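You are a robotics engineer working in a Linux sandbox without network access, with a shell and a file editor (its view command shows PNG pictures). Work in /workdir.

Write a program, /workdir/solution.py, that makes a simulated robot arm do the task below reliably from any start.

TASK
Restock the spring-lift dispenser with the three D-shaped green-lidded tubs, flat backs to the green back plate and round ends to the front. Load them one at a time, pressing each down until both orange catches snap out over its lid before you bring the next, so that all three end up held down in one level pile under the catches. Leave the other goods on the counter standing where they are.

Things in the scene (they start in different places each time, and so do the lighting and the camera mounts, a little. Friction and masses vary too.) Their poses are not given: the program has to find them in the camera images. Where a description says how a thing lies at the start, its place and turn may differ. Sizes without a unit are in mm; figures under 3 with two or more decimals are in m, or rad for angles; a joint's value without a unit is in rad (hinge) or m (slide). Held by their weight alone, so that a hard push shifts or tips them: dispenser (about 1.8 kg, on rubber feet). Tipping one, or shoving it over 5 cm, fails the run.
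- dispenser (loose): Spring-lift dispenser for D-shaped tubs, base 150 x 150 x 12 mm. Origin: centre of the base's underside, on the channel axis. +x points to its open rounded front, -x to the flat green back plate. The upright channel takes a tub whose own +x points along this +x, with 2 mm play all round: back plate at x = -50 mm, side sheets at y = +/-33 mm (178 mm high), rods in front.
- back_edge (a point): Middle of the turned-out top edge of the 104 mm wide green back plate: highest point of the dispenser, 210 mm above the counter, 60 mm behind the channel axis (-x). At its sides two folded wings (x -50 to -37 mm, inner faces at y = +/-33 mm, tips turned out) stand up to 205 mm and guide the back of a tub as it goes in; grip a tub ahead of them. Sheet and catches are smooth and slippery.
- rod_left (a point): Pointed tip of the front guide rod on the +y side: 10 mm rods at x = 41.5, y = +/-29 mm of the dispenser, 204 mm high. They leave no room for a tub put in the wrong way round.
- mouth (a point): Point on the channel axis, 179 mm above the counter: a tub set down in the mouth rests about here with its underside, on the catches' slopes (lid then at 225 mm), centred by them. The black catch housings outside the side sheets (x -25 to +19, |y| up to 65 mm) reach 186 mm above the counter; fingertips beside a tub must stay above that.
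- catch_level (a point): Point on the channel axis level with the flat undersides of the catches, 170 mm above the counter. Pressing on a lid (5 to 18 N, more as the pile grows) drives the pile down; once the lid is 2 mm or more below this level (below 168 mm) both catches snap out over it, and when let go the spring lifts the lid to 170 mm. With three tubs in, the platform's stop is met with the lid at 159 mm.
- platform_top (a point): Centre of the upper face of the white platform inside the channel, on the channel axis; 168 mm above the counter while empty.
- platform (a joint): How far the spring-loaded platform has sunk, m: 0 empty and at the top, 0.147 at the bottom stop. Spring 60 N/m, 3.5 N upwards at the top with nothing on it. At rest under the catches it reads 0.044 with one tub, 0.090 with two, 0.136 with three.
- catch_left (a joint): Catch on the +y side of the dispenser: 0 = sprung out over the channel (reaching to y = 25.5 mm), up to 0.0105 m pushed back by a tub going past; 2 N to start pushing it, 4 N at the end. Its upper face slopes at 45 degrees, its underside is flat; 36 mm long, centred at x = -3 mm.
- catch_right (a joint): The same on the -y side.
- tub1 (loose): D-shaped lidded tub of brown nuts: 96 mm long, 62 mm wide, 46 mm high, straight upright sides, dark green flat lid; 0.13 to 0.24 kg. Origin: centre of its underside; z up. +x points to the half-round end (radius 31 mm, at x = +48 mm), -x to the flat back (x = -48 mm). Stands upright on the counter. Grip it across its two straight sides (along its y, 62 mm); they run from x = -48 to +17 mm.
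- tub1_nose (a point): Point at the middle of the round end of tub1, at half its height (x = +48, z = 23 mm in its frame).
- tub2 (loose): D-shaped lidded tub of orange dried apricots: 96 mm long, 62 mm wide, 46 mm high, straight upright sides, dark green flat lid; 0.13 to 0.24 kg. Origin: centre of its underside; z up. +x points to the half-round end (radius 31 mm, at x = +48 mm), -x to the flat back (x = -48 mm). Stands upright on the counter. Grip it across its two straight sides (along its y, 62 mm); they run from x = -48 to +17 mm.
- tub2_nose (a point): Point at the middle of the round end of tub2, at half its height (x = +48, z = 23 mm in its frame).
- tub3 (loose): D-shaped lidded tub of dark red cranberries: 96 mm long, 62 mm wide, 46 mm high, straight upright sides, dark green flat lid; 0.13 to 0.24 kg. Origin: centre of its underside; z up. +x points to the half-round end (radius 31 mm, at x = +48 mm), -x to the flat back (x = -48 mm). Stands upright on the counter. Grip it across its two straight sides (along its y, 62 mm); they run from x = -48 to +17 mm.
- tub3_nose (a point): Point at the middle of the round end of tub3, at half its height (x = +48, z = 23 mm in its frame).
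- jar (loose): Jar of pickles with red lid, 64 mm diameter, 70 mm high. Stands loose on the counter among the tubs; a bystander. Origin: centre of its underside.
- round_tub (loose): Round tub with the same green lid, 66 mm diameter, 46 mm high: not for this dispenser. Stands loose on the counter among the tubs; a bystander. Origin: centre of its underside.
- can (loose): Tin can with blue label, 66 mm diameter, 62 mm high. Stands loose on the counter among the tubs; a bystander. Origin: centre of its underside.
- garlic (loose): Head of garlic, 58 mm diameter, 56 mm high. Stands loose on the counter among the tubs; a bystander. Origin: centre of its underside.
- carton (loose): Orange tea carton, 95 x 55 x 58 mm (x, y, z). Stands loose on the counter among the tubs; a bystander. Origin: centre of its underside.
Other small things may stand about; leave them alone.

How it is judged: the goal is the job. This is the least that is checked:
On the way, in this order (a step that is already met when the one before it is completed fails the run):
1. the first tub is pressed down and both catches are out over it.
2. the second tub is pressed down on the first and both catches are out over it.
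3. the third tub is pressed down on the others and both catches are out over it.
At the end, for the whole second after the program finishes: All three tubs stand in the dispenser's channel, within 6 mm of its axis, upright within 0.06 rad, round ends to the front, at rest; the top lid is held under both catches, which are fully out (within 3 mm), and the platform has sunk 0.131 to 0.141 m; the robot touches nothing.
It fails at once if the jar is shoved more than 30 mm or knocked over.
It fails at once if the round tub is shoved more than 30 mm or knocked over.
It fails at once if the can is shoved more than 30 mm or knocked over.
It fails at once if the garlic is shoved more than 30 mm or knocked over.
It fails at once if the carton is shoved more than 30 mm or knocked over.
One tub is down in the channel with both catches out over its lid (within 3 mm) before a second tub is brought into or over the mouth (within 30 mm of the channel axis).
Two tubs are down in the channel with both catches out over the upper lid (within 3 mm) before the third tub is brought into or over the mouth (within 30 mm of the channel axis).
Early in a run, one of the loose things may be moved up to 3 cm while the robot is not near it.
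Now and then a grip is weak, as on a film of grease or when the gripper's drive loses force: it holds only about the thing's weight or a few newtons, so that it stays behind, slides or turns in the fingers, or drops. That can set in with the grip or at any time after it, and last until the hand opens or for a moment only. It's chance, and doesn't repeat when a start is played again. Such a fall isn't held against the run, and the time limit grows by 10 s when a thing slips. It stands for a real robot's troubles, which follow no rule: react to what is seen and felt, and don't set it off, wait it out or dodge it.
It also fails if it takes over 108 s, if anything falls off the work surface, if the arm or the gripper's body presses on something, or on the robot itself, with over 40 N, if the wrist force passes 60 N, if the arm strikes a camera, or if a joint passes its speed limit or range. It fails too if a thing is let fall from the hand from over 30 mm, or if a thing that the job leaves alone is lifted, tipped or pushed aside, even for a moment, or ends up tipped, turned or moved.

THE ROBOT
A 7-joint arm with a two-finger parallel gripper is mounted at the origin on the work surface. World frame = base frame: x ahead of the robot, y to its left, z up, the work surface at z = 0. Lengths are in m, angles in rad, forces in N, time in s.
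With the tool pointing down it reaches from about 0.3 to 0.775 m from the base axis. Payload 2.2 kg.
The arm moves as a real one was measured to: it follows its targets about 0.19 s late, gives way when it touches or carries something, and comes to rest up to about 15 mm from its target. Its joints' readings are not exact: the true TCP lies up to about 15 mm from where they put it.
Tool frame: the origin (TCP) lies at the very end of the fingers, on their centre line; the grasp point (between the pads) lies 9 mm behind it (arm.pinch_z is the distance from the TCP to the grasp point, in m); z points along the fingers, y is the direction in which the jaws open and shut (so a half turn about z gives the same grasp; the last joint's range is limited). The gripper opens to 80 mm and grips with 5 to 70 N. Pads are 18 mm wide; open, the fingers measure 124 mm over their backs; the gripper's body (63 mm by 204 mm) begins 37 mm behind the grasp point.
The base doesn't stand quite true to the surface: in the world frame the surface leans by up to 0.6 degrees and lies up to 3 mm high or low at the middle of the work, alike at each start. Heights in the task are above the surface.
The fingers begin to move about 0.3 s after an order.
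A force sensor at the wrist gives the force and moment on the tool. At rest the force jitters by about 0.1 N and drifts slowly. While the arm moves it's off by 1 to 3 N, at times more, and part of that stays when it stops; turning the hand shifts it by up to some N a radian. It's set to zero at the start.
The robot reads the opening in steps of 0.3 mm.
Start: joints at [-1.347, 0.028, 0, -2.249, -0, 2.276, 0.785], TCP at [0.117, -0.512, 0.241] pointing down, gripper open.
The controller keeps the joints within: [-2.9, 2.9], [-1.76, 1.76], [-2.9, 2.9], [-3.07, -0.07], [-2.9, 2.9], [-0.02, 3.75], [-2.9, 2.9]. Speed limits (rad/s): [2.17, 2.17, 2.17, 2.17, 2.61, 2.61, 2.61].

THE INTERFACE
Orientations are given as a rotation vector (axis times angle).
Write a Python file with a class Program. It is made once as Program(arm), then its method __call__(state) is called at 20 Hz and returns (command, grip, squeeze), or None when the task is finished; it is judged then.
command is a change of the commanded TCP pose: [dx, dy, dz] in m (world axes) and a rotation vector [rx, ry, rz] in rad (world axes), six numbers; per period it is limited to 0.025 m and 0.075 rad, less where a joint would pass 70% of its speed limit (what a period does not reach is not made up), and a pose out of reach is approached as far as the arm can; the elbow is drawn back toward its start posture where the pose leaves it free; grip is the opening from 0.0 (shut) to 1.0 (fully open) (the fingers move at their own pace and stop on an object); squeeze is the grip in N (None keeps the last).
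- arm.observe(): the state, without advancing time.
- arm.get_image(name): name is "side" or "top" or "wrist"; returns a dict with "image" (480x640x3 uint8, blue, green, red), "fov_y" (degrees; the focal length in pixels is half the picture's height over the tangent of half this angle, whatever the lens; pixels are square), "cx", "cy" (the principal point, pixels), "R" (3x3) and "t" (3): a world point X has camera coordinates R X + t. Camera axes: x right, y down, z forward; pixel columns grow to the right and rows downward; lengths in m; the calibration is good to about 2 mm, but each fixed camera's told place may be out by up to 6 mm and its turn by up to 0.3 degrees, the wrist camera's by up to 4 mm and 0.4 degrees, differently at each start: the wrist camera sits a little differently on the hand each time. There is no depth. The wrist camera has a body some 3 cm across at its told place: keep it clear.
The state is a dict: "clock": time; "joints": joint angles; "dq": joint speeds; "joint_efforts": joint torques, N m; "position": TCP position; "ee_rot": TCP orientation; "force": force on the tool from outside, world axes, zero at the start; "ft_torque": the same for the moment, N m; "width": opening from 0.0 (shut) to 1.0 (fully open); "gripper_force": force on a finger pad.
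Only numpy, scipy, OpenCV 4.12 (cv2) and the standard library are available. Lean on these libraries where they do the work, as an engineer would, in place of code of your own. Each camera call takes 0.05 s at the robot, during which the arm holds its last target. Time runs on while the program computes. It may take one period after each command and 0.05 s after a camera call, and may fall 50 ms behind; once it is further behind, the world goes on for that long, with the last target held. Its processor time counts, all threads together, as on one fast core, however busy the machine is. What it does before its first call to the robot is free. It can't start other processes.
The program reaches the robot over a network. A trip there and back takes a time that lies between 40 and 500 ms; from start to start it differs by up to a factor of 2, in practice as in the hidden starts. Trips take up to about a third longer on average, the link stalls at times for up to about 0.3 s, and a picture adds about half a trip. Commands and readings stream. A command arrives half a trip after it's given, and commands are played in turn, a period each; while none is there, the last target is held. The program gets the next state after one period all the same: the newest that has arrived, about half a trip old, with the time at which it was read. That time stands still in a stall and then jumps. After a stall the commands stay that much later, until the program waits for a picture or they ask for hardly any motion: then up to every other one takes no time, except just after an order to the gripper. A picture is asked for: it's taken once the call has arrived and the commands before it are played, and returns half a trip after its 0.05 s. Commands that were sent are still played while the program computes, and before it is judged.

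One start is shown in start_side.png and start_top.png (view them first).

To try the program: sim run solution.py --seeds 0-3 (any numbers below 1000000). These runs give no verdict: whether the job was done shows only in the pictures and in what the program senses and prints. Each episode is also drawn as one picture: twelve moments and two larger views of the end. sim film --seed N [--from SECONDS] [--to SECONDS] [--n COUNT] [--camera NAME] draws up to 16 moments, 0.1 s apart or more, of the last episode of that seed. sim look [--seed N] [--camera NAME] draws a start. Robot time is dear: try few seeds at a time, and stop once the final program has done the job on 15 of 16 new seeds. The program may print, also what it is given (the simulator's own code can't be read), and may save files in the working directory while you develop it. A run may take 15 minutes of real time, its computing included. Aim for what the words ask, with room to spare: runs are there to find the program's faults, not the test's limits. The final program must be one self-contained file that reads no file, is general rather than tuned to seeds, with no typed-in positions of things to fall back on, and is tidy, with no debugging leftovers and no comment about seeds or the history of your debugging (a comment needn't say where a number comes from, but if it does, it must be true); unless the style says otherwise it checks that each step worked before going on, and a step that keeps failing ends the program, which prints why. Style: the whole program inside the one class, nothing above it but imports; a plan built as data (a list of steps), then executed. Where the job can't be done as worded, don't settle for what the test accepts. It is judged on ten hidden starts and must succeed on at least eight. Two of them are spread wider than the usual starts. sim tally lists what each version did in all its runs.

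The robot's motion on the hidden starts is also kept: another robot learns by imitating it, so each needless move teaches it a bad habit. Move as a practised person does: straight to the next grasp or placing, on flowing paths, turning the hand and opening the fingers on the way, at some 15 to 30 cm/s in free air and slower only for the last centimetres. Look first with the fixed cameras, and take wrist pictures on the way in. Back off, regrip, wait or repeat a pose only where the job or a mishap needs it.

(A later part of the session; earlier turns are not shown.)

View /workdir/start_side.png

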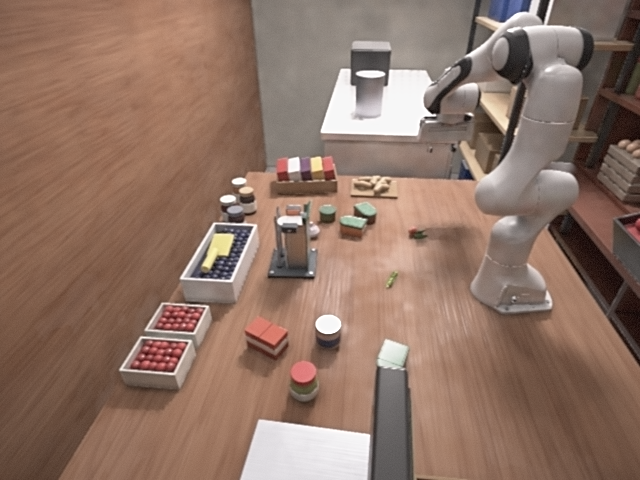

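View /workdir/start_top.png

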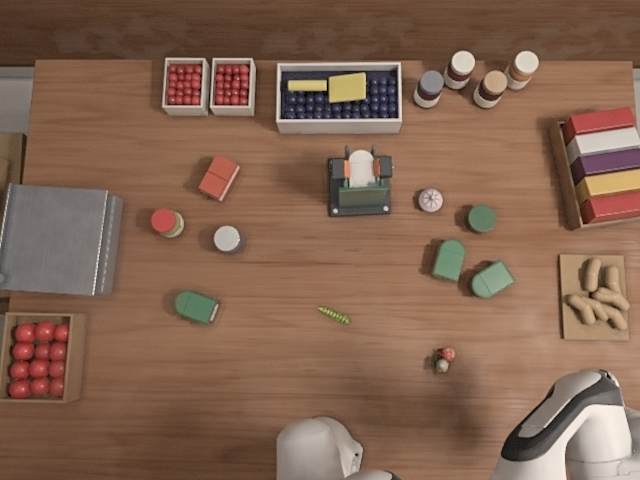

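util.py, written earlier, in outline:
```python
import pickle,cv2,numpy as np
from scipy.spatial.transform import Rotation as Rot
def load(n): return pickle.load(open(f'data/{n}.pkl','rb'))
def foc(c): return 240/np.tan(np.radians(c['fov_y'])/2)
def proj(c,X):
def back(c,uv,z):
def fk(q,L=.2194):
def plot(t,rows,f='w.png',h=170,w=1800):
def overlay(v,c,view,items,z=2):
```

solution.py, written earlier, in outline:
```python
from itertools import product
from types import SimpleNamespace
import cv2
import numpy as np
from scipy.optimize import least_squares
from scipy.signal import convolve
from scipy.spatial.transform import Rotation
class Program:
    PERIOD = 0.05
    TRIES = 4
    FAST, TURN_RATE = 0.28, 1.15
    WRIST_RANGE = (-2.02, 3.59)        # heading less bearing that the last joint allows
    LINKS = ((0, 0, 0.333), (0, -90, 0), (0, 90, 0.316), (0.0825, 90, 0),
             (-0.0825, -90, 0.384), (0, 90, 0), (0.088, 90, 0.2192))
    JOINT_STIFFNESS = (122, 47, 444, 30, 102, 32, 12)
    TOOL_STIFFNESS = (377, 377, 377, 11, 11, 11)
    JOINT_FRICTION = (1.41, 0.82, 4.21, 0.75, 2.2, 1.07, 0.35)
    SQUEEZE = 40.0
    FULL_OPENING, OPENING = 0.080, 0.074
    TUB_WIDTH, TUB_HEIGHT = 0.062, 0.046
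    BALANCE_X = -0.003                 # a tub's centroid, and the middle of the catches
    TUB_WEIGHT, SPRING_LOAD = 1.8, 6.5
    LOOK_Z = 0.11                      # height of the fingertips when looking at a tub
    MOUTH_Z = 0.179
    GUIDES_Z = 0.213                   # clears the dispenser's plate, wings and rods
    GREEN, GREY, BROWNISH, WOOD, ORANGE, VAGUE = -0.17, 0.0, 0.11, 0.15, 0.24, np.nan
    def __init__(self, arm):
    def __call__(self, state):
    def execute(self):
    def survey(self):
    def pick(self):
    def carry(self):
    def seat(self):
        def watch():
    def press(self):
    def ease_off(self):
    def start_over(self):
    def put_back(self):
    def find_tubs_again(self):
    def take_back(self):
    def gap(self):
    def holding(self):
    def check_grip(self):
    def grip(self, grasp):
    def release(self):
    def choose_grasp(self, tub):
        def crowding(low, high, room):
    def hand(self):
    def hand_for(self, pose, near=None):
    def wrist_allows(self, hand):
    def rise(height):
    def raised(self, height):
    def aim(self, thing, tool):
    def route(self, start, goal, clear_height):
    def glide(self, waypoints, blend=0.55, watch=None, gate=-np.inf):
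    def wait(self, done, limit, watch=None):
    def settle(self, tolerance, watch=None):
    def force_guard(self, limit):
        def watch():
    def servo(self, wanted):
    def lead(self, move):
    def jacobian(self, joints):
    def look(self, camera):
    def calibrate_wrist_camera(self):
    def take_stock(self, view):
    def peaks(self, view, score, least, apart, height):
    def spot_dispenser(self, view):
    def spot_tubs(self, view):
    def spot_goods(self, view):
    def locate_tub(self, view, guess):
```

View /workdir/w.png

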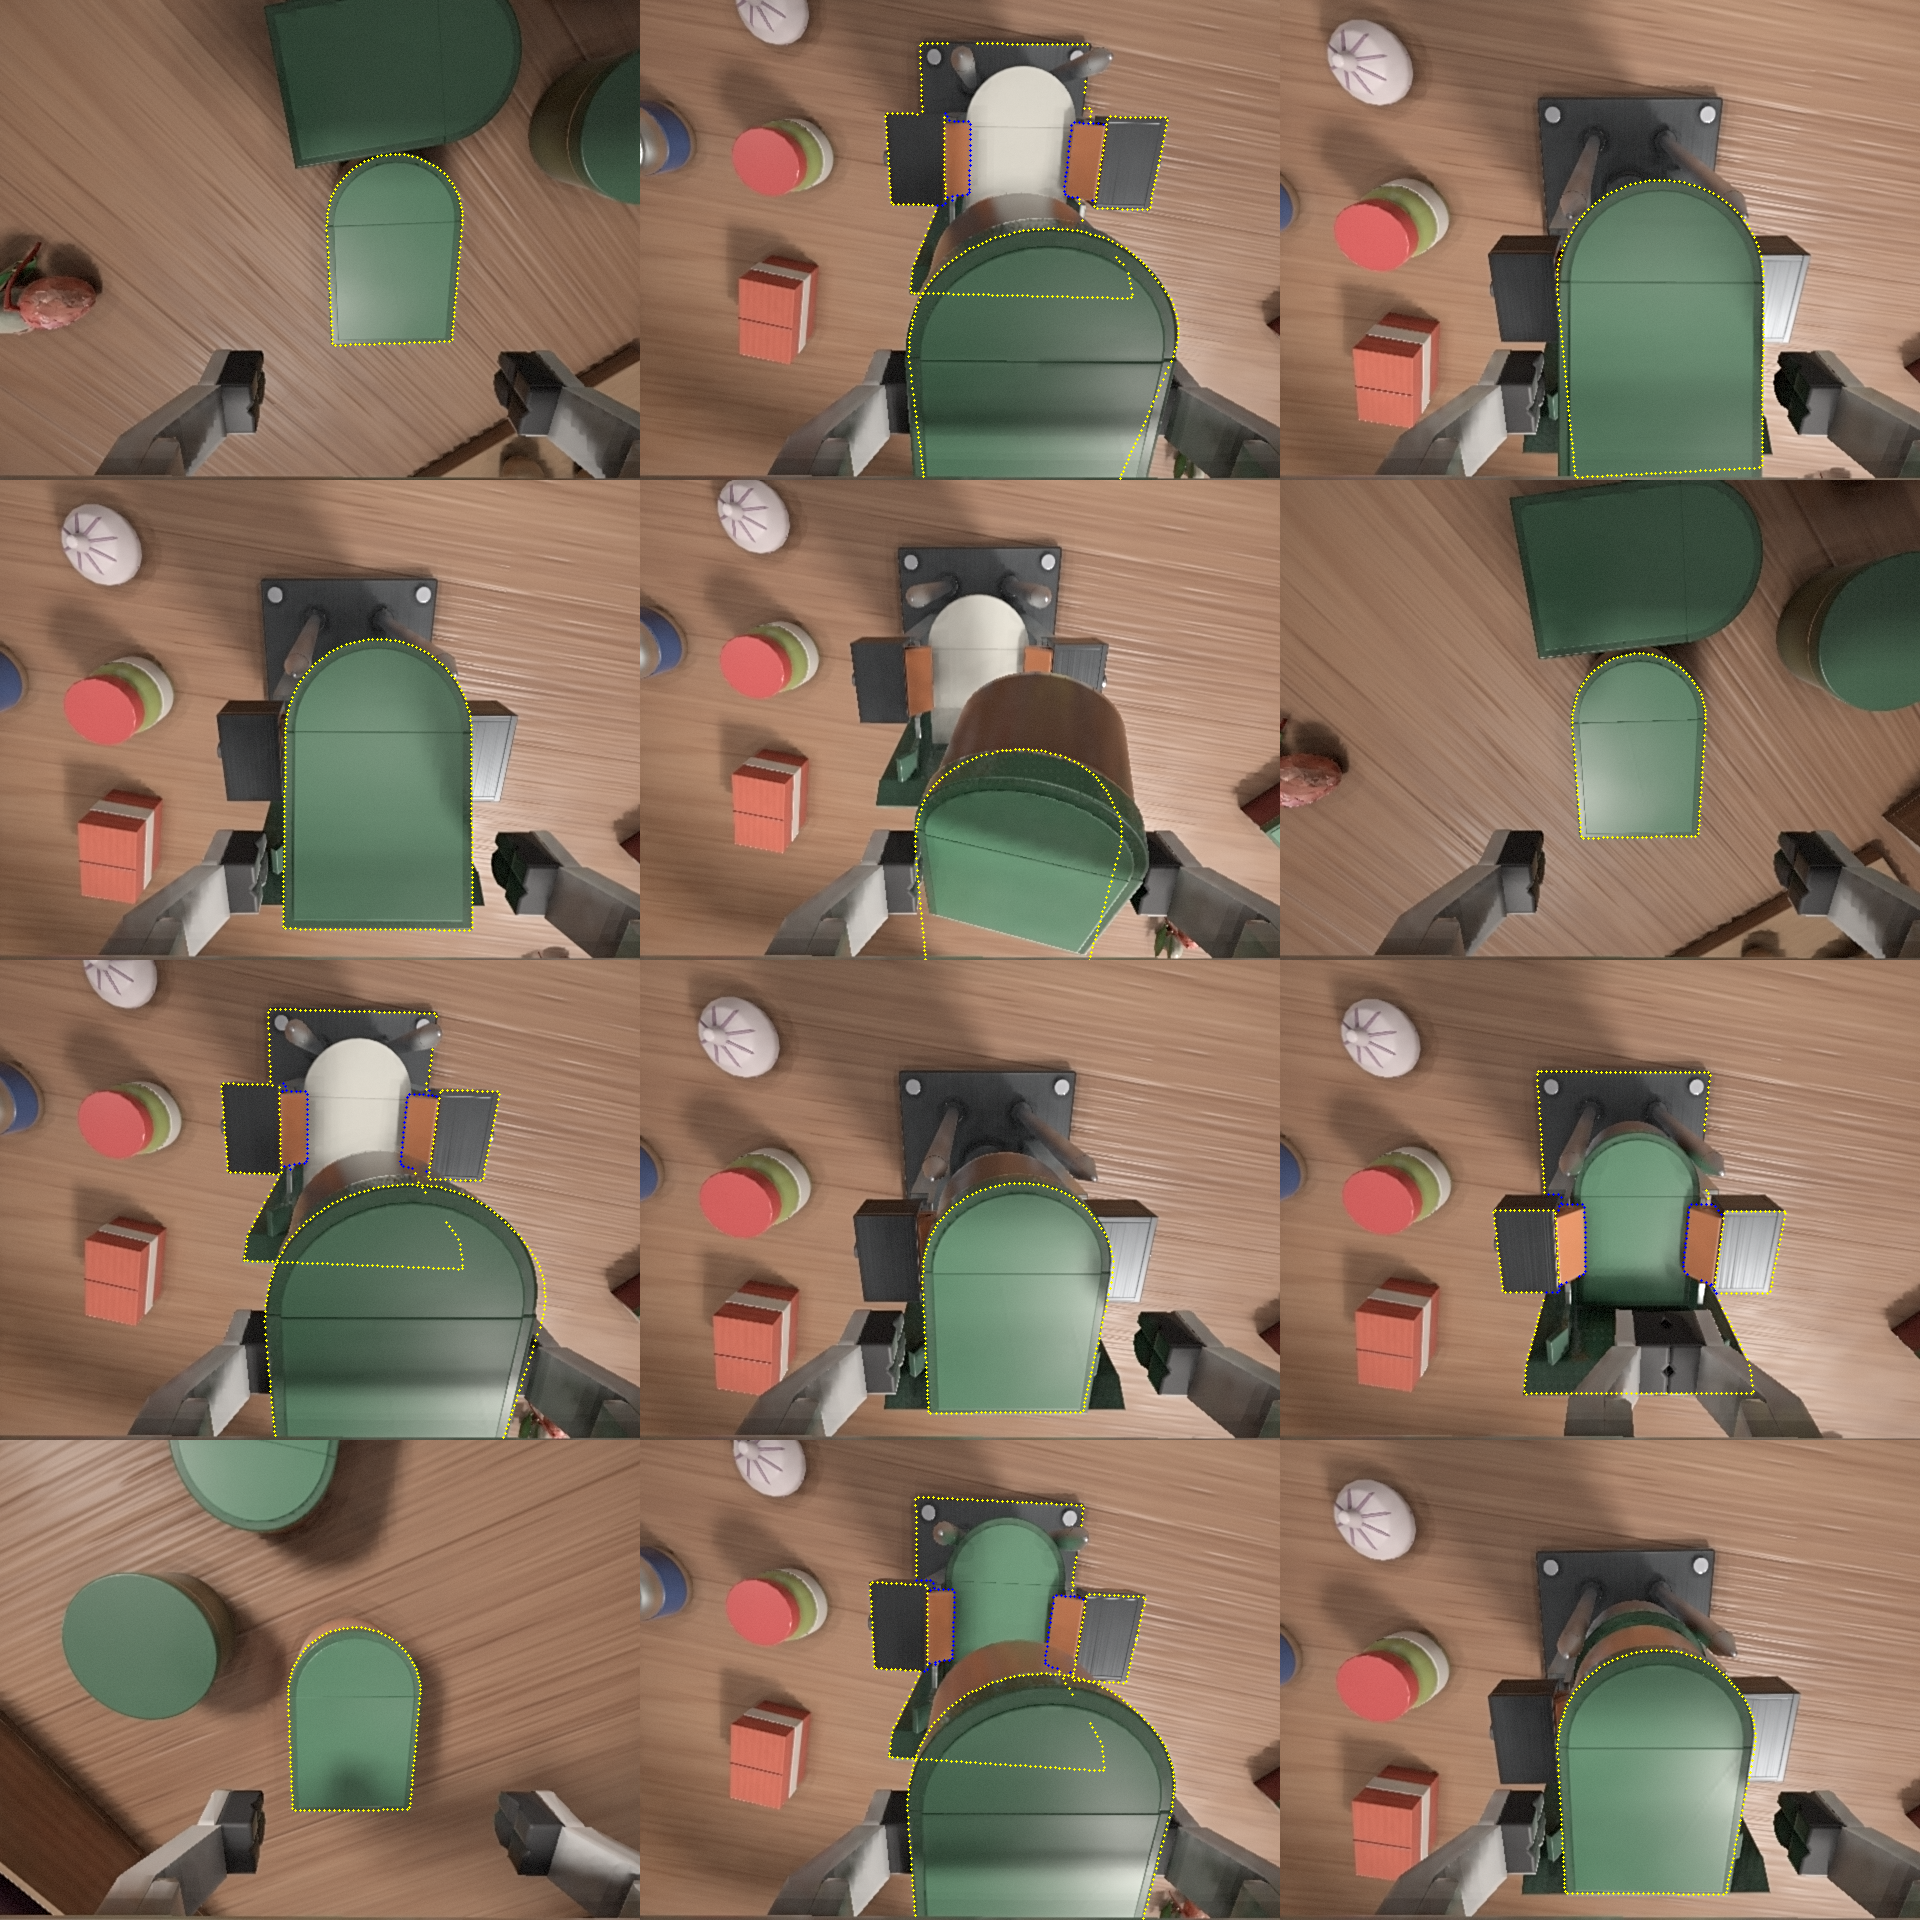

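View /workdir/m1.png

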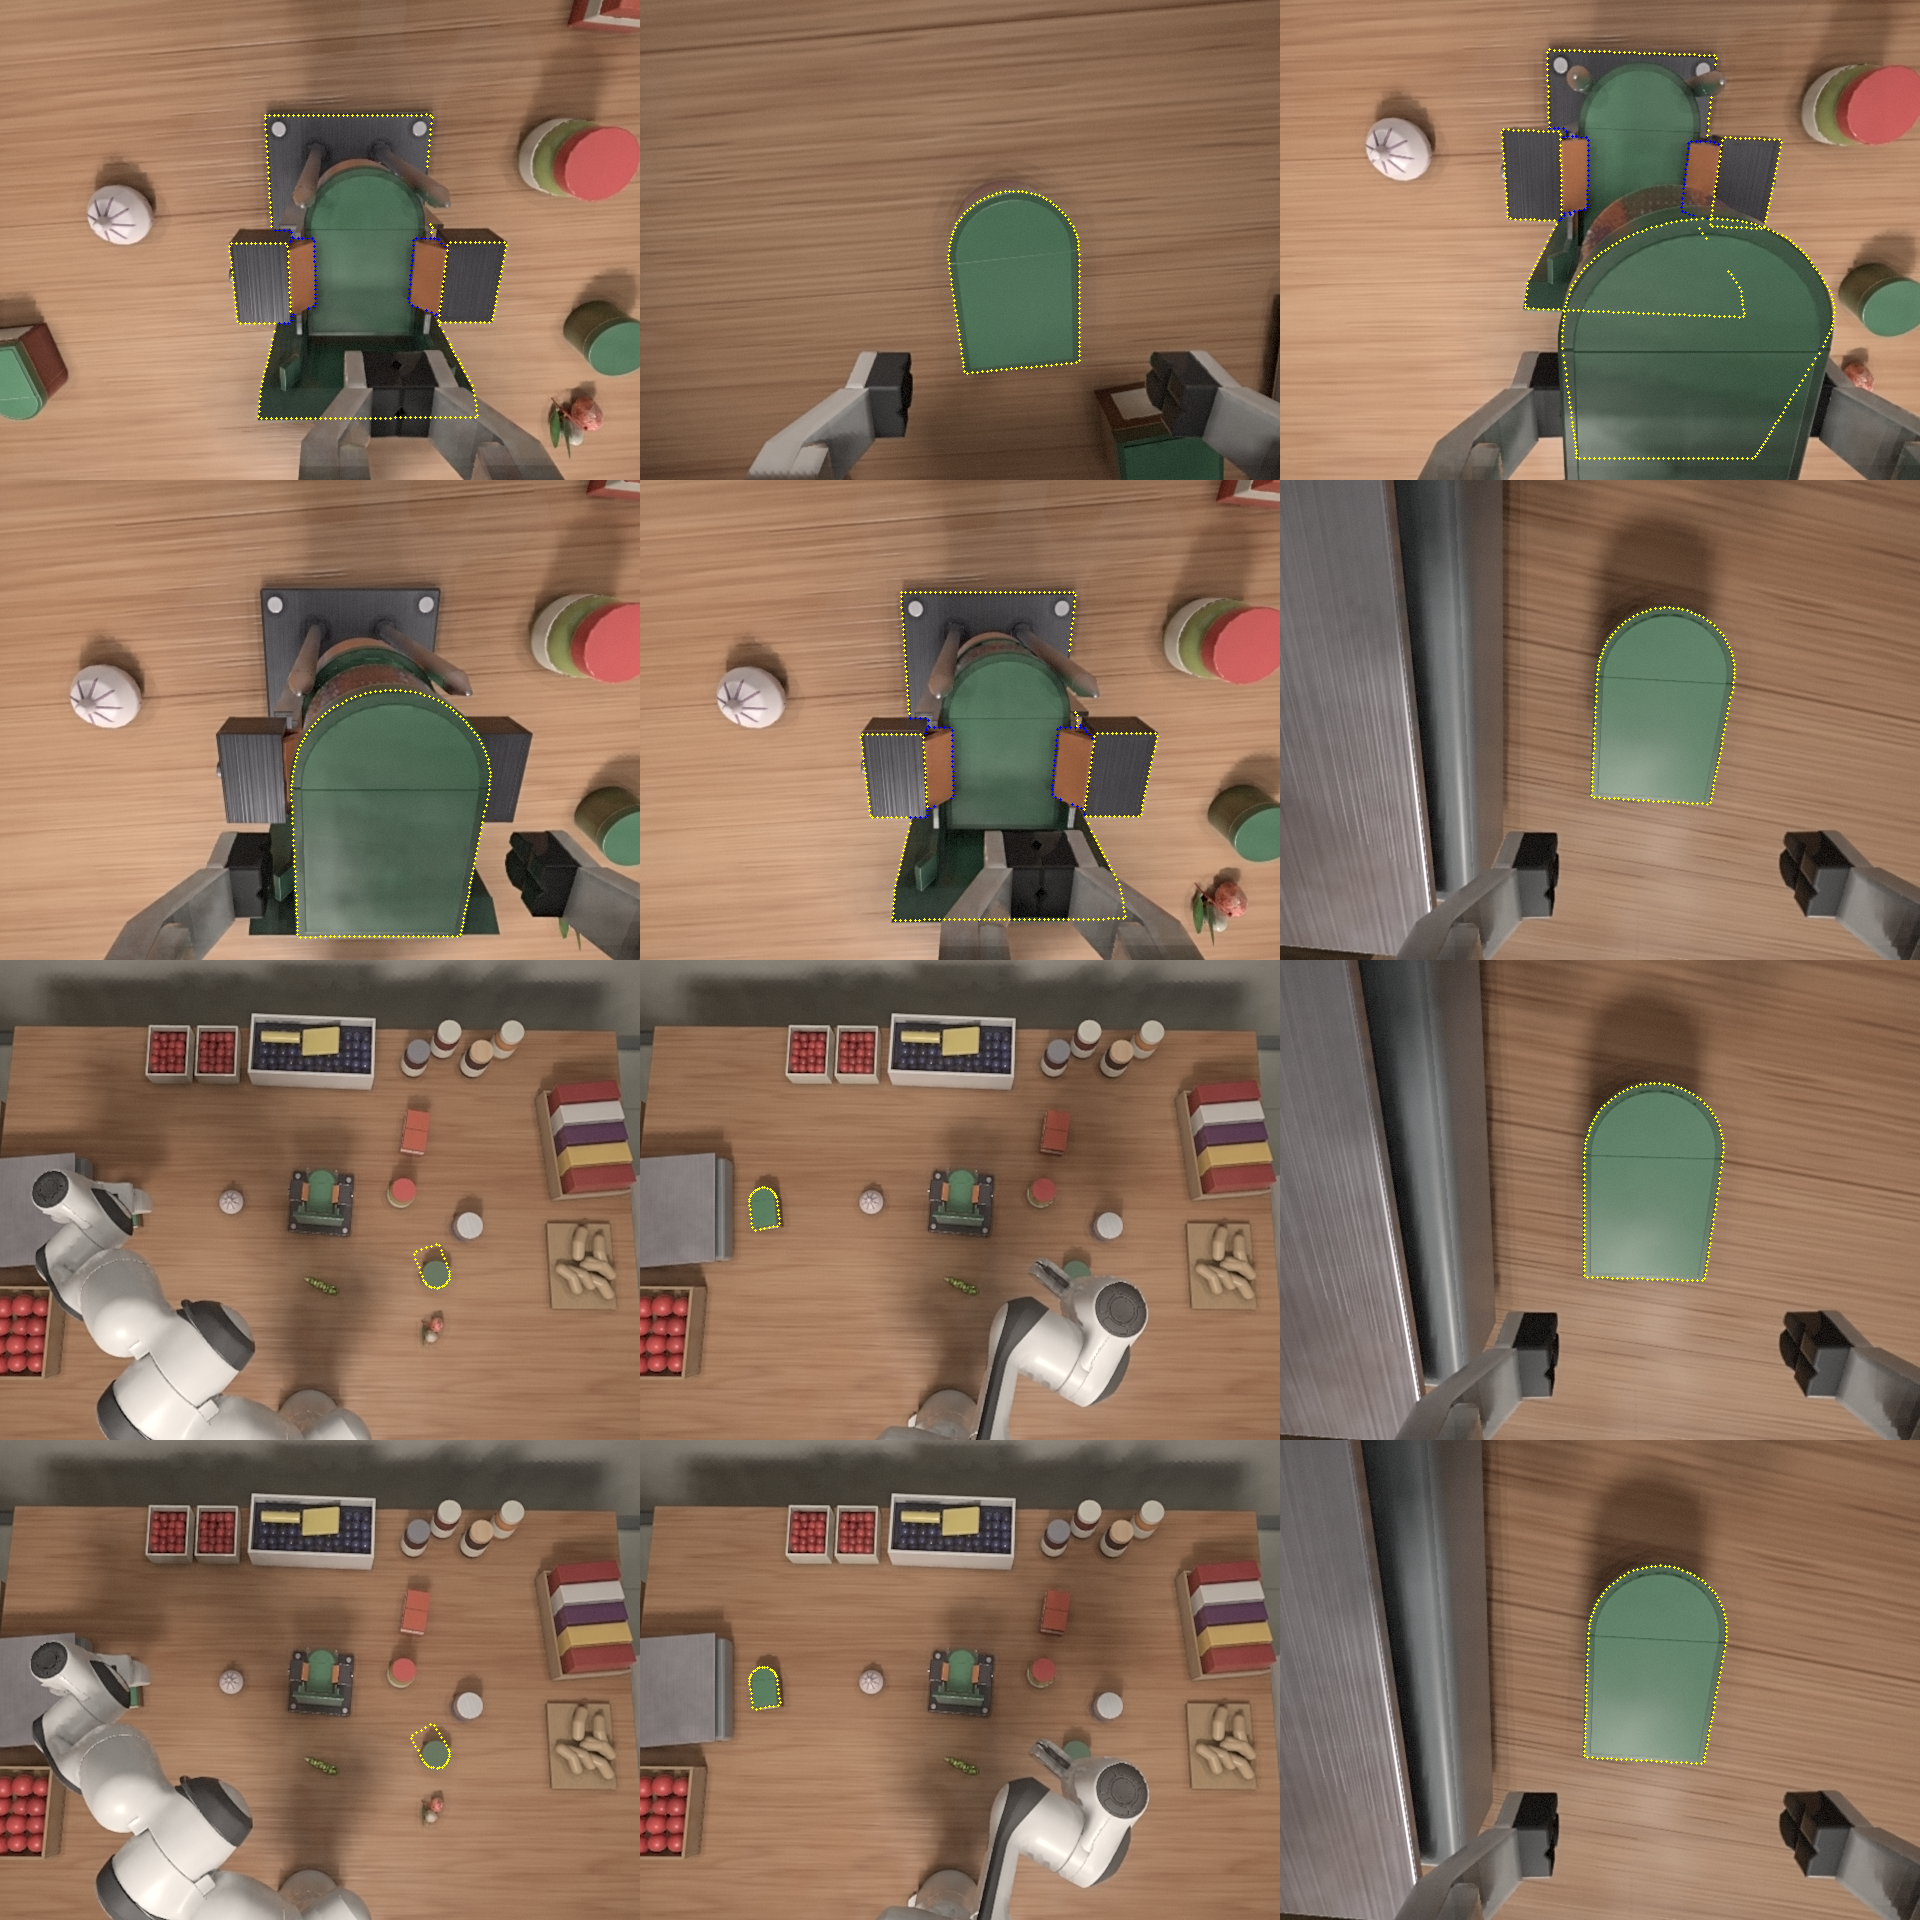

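```bash
cd /workdir; for s in 0 1 2 6 7 8 13; do cp data/r$s.pkl data/k$s.pkl; done; cat > a8.py <<'E'
from util import *
from solution import Program
inv=np.linalg.inv
show=lambda p:np.r_[p[:3,3]*1e3,Rot.from_matrix(p[:3,:3]).as_euler('xyz',degrees=True)].round(1)
L,I=load('k6');c=I[10];t=I[12]
for z in (0,.03,.06,.07,.08,.09,.1): print(z,back(c,[(50,0),(120,440),(190,0),(190,350),(130,0)],z)[:,1],back(t,[(76,200),(72,290),(91,205),(93,280)],z)[:,1])
P=Program(None);V=[]
for s in (0,1,2,6,7,8,13):
  L,I=load(f'k{s}')
  for i,c in enumerate(I):
    if c['who']=='carry' and I[i-1]['who']=='pick':
      vw=P.develop(c);vw.to_camera,vw.tool=c['fits'][0][4:6];vw.clear[468:]=0
      l=[l for l in L if l['ph']=='pick/grip/wait' and l['clock']<c['st']['clock'] and l['width']>.82][-1]
      dr=inv(P.frame(l['position'],l['ee_rot']))@c['mem']['source']
      V.append((s,vw,c['mem']['held'],dr))
for sk in (37,38,39,40):
 for ps in (.003,.02):
  m=[(P.d_prism((0,sk)),P.WOOD),(P.d_prism((sk,46)),P.GREEN)];R=[]
  for s,vw,h,dr in V:
    p,sup=P.fit(vw,vw.tool@h,m,[.002,.001,.002,.003,ps,.003],(16,8,4,3));R.append(np.r_[s,show(inv(h)@inv(vw.tool)@p),sup,show(inv(h)@dr)[[0,1,2,4]]])
  R=np.array(R);print(sk,ps,R.mean(0).round(2),R.std(0).round(2))
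  if sk==38: print(R.round(2))
c=load('p0')['side'];cv2.imwrite('w.png',np.hstack([cv2.resize(c['image'][130:230,270:400],None,fx=7,fy=7,interpolation=2),cv2.resize(load('p0')['top']['image'][130:270,520:640],None,fx=5,fy=5,interpolation=2)]))
E
python3 a8.py
```

View /workdir/w.png

```text
0 [0.6245 0.5891 0.5558 0.5404 0.5852] [0.5856 0.5746 0.5474 0.5263]
0.03 [0.6031 0.5729 0.5444 0.5312 0.5696] [0.5712 0.5604 0.5339 0.5133]
0.06 [0.5818 0.5567 0.533  0.5221 0.5539] [0.5567 0.5463 0.5203 0.5002]
0.07 [0.5746 0.5513 0.5293 0.519  0.5487] [0.5519 0.5415 0.5158 0.4959]
0.08 [0.5675 0.5459 0.5255 0.516  0.5435] [0.5471 0.5368 0.5113 0.4915]
0.09 [0.5604 0.5405 0.5217 0.513  0.5383] [0.5423 0.5321 0.5068 0.4872]
0.1 [0.5533 0.5351 0.5179 0.5099 0.5331] [0.5375 0.5274 0.5023 0.4828]
37 0.003 [ 5.41  0.56 -0.14  0.04  0.02  0.02  0.01  0.76  0.3  -0.15 -0.46  0.01] [4.21 2.32 0.19 1.21 0.05 0.06 0.07 0.1  0.79 1.24 0.59 0.08]
37 0.02 [ 5.41  0.3  -0.16  0.1   0.01  0.28 -0.    0.78  0.3  -0.15 -0.46  0.01] [4.21 1.87 0.2  1.13 0.05 1.01 0.06 0.1  0.79 1.24 0.59 0.08]
38 0.003 [ 5.41  0.67 -0.11 -0.06  0.    0.04  0.02  0.73  0.3  -0.15 -0.46  0.01] [4.21 2.25 0.2  1.26 0.05 0.06 0.07 0.1  0.79 1.24 0.59 0.08]
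[[ 0.   -0.2   0.1  -0.8  -0.    0.    0.    0.69  0.8  -1.7  -2.    0.  ]
 [ 0.    3.9  -0.5  -1.5  -0.    0.1   0.1   0.63  1.    0.6   0.4   0.  ]
 [ 0.   -0.5  -0.3  -0.3   0.    0.   -0.    0.79  0.4  -1.6  -1.    0.2 ]
 [ 1.   -3.8  -0.    1.    0.   -0.   -0.    0.71 -1.3  -0.6  -0.1  -0.  ]
 [ 1.    2.7  -0.1  -2.8   0.    0.1   0.1   0.67  1.1   0.1  -1.   -0.  ]
 [ 1.    1.4   0.2   0.3  -0.1   0.1   0.1   0.81 -1.    1.6   0.    0.1 ]
 [ 2.   -0.4  -0.3   0.   -0.    0.1   0.1   0.78  0.9   0.7  -0.8   0.1 ]
 [ 2.   -2.   -0.4   1.   -0.    0.    0.1   0.81 -0.5   0.    0.    0.1 ]
 [ 2.   -0.1   0.2   0.9   0.1  -0.1  -0.1   0.65  1.4  -0.1  -0.3  -0.1 ]
 [ 6.   -0.3   0.1   1.7  -0.   -0.    0.    0.84 -0.   -1.8  -0.4   0.  ]
 [ 6.    4.8  -0.   -1.9  -0.    0.1   0.1   0.68  2.    0.7  -0.5  -0.  ]
 [ 6.   -1.3  -0.    1.7  -0.    0.    0.    0.75  0.3   3.   -0.5   0.  ]
 [ 7.   -1.5  -0.3   2.2   0.    0.   -0.1   0.8  -0.2  -2.4  -0.4   0.1 ]
 [ 7.    4.3   0.   -1.4  -0.1   0.1   0.1   0.65  0.    0.7  -1.3   0.  ]
 [ 7.    2.1   0.2  -1.7  -0.    0.1   0.    0.72  0.9  -0.1  -1.   -0.1 ]
 [ 8.    1.6  -0.1   1.    0.1  -0.   -0.    0.55 -0.1   0.6  -0.    0.  ]
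 [ 8.    2.3  -0.2   0.5   0.1  -0.   -0.1   0.5  -0.2  -0.6  -0.3  -0.  ]
 [ 8.   -0.2  -0.4  -0.1   0.   -0.   -0.    0.82 -0.4   0.7  -1.1  -0.2 ]
 [ 8.    0.2  -0.1  -0.1  -0.   -0.   -0.    0.71  0.   -2.   -0.3  -0.  ]
 [13.    1.   -0.2   0.3  -0.1   0.1   0.1   0.92  0.7   0.3   0.5  -0.1 ]
 [13.   -2.7  -0.2  -0.6  -0.   -0.    0.    0.92 -0.4  -0.6   0.3  -0.  ]
 [13.    3.4  -0.1  -0.7  -0.    0.1   0.    0.7   1.1  -0.7  -0.4   0.1 ]]
38 0.02 [ 5.41  0.26 -0.13  0.09  0.01  0.53  0.    0.78  0.3  -0.15 -0.46  0.01] [4.21 1.91 0.2  1.14 0.04 1.02 0.06 0.09 0.79 1.24 0.59 0.08]
[[ 0.   -1.1   0.1  -0.4  -0.    1.1   0.1   0.79  0.8  -1.7  -2.    0.  ]
 [ 0.    1.7  -0.6  -0.7  -0.    2.8   0.1   0.65  1.    0.6   0.4   0.  ]
 [ 0.   -0.7  -0.3  -0.2   0.    0.4  -0.    0.81  0.4  -1.6  -1.    0.2 ]
 [ 1.   -3.4  -0.    0.8   0.   -0.5  -0.    0.72 -1.3  -0.6  -0.1  -0.  ]
 [ 1.    1.9  -0.2  -2.6   0.    1.1   0.    0.68  1.1   0.1  -1.   -0.  ]
 [ 1.    0.6   0.2   0.6  -0.1   1.    0.    0.88 -1.    1.6   0.    0.1 ]
 [ 2.   -1.1  -0.3   0.2  -0.    1.    0.1   0.81  0.9   0.7  -0.8   0.1 ]
 [ 2.   -2.2  -0.4   1.   -0.    0.3   0.    0.83 -0.5   0.    0.    0.1 ]
 [ 2.    0.4   0.2   1.2   0.1  -0.8  -0.1   0.76  1.4  -0.1  -0.3  -0.1 ]
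 [ 6.   -0.3   0.1   1.7  -0.   -0.    0.    0.84 -0.   -1.8  -0.4   0.  ]
 [ 6.    3.7  -0.1  -1.6  -0.    1.5  -0.    0.71  2.    0.7  -0.5  -0.  ]
 [ 6.   -1.7  -0.    1.8  -0.    0.4   0.    0.74  0.3   3.   -0.5   0.  ]
 [ 7.   -1.6  -0.3   2.2   0.    0.1  -0.1   0.79 -0.2  -2.4  -0.4   0.1 ]
 [ 7.    2.9  -0.1  -1.   -0.    2.    0.1   0.88  0.    0.7  -1.3   0.  ]
 [ 7.    0.7   0.1  -1.2  -0.    1.8   0.    0.85  0.9  -0.1  -1.   -0.1 ]
 [ 8.    2.4  -0.1   0.9   0.1  -0.9  -0.    0.62 -0.1   0.6  -0.    0.  ]
 [ 8.    3.1  -0.2   0.3   0.1  -1.   -0.1   0.58 -0.2  -0.6  -0.3  -0.  ]
 [ 8.    0.1  -0.3  -0.3   0.   -0.4  -0.    0.83 -0.4   0.7  -1.1  -0.2 ]
 [ 8.    0.5  -0.1  -0.3  -0.   -0.5  -0.    0.74  0.   -2.   -0.3  -0.  ]
 [13.    0.6  -0.2   0.4  -0.    0.5   0.    0.92  0.7   0.3   0.5  -0.1 ]
 [13.   -2.7  -0.2  -0.6  -0.   -0.1   0.    0.92 -0.4  -0.6   0.3  -0.  ]
 [13.    2.   -0.1  -0.2  -0.    1.9   0.    0.83  1.1  -0.7  -0.4   0.1 ]]
39 0.003 [ 5.41  0.72 -0.1  -0.11 -0.01  0.05  0.03  0.7   0.3  -0.15 -0.46  0.01] [4.21 2.08 0.2  1.19 0.07 0.06 0.07 0.1  0.79 1.24 0.59 0.08]
39 0.02 [ 5.41  0.24 -0.11  0.06  0.    0.7   0.01  0.74  0.3  -0.15 -0.46  0.01] [4.21 1.88 0.2  1.09 0.06 1.01 0.06 0.08 0.79 1.24 0.59 0.08]
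40 0.003 [ 5.41  0.83 -0.09 -0.18 -0.02  0.05  0.03  0.67  0.3  -0.15 -0.46  0.01] [4.21 2.02 0.21 1.2  0.07 0.06 0.07 0.06 0.79 1.24 0.59 0.08]
40 0.02 [ 5.41  0.2  -0.1   0.04 -0.01  0.84  0.02  0.71  0.3  -0.15 -0.46  0.01] [4.21 1.93 0.2  1.09 0.07 0.9  0.06 0.06 0.79 1.24 0.59 0.08]
```

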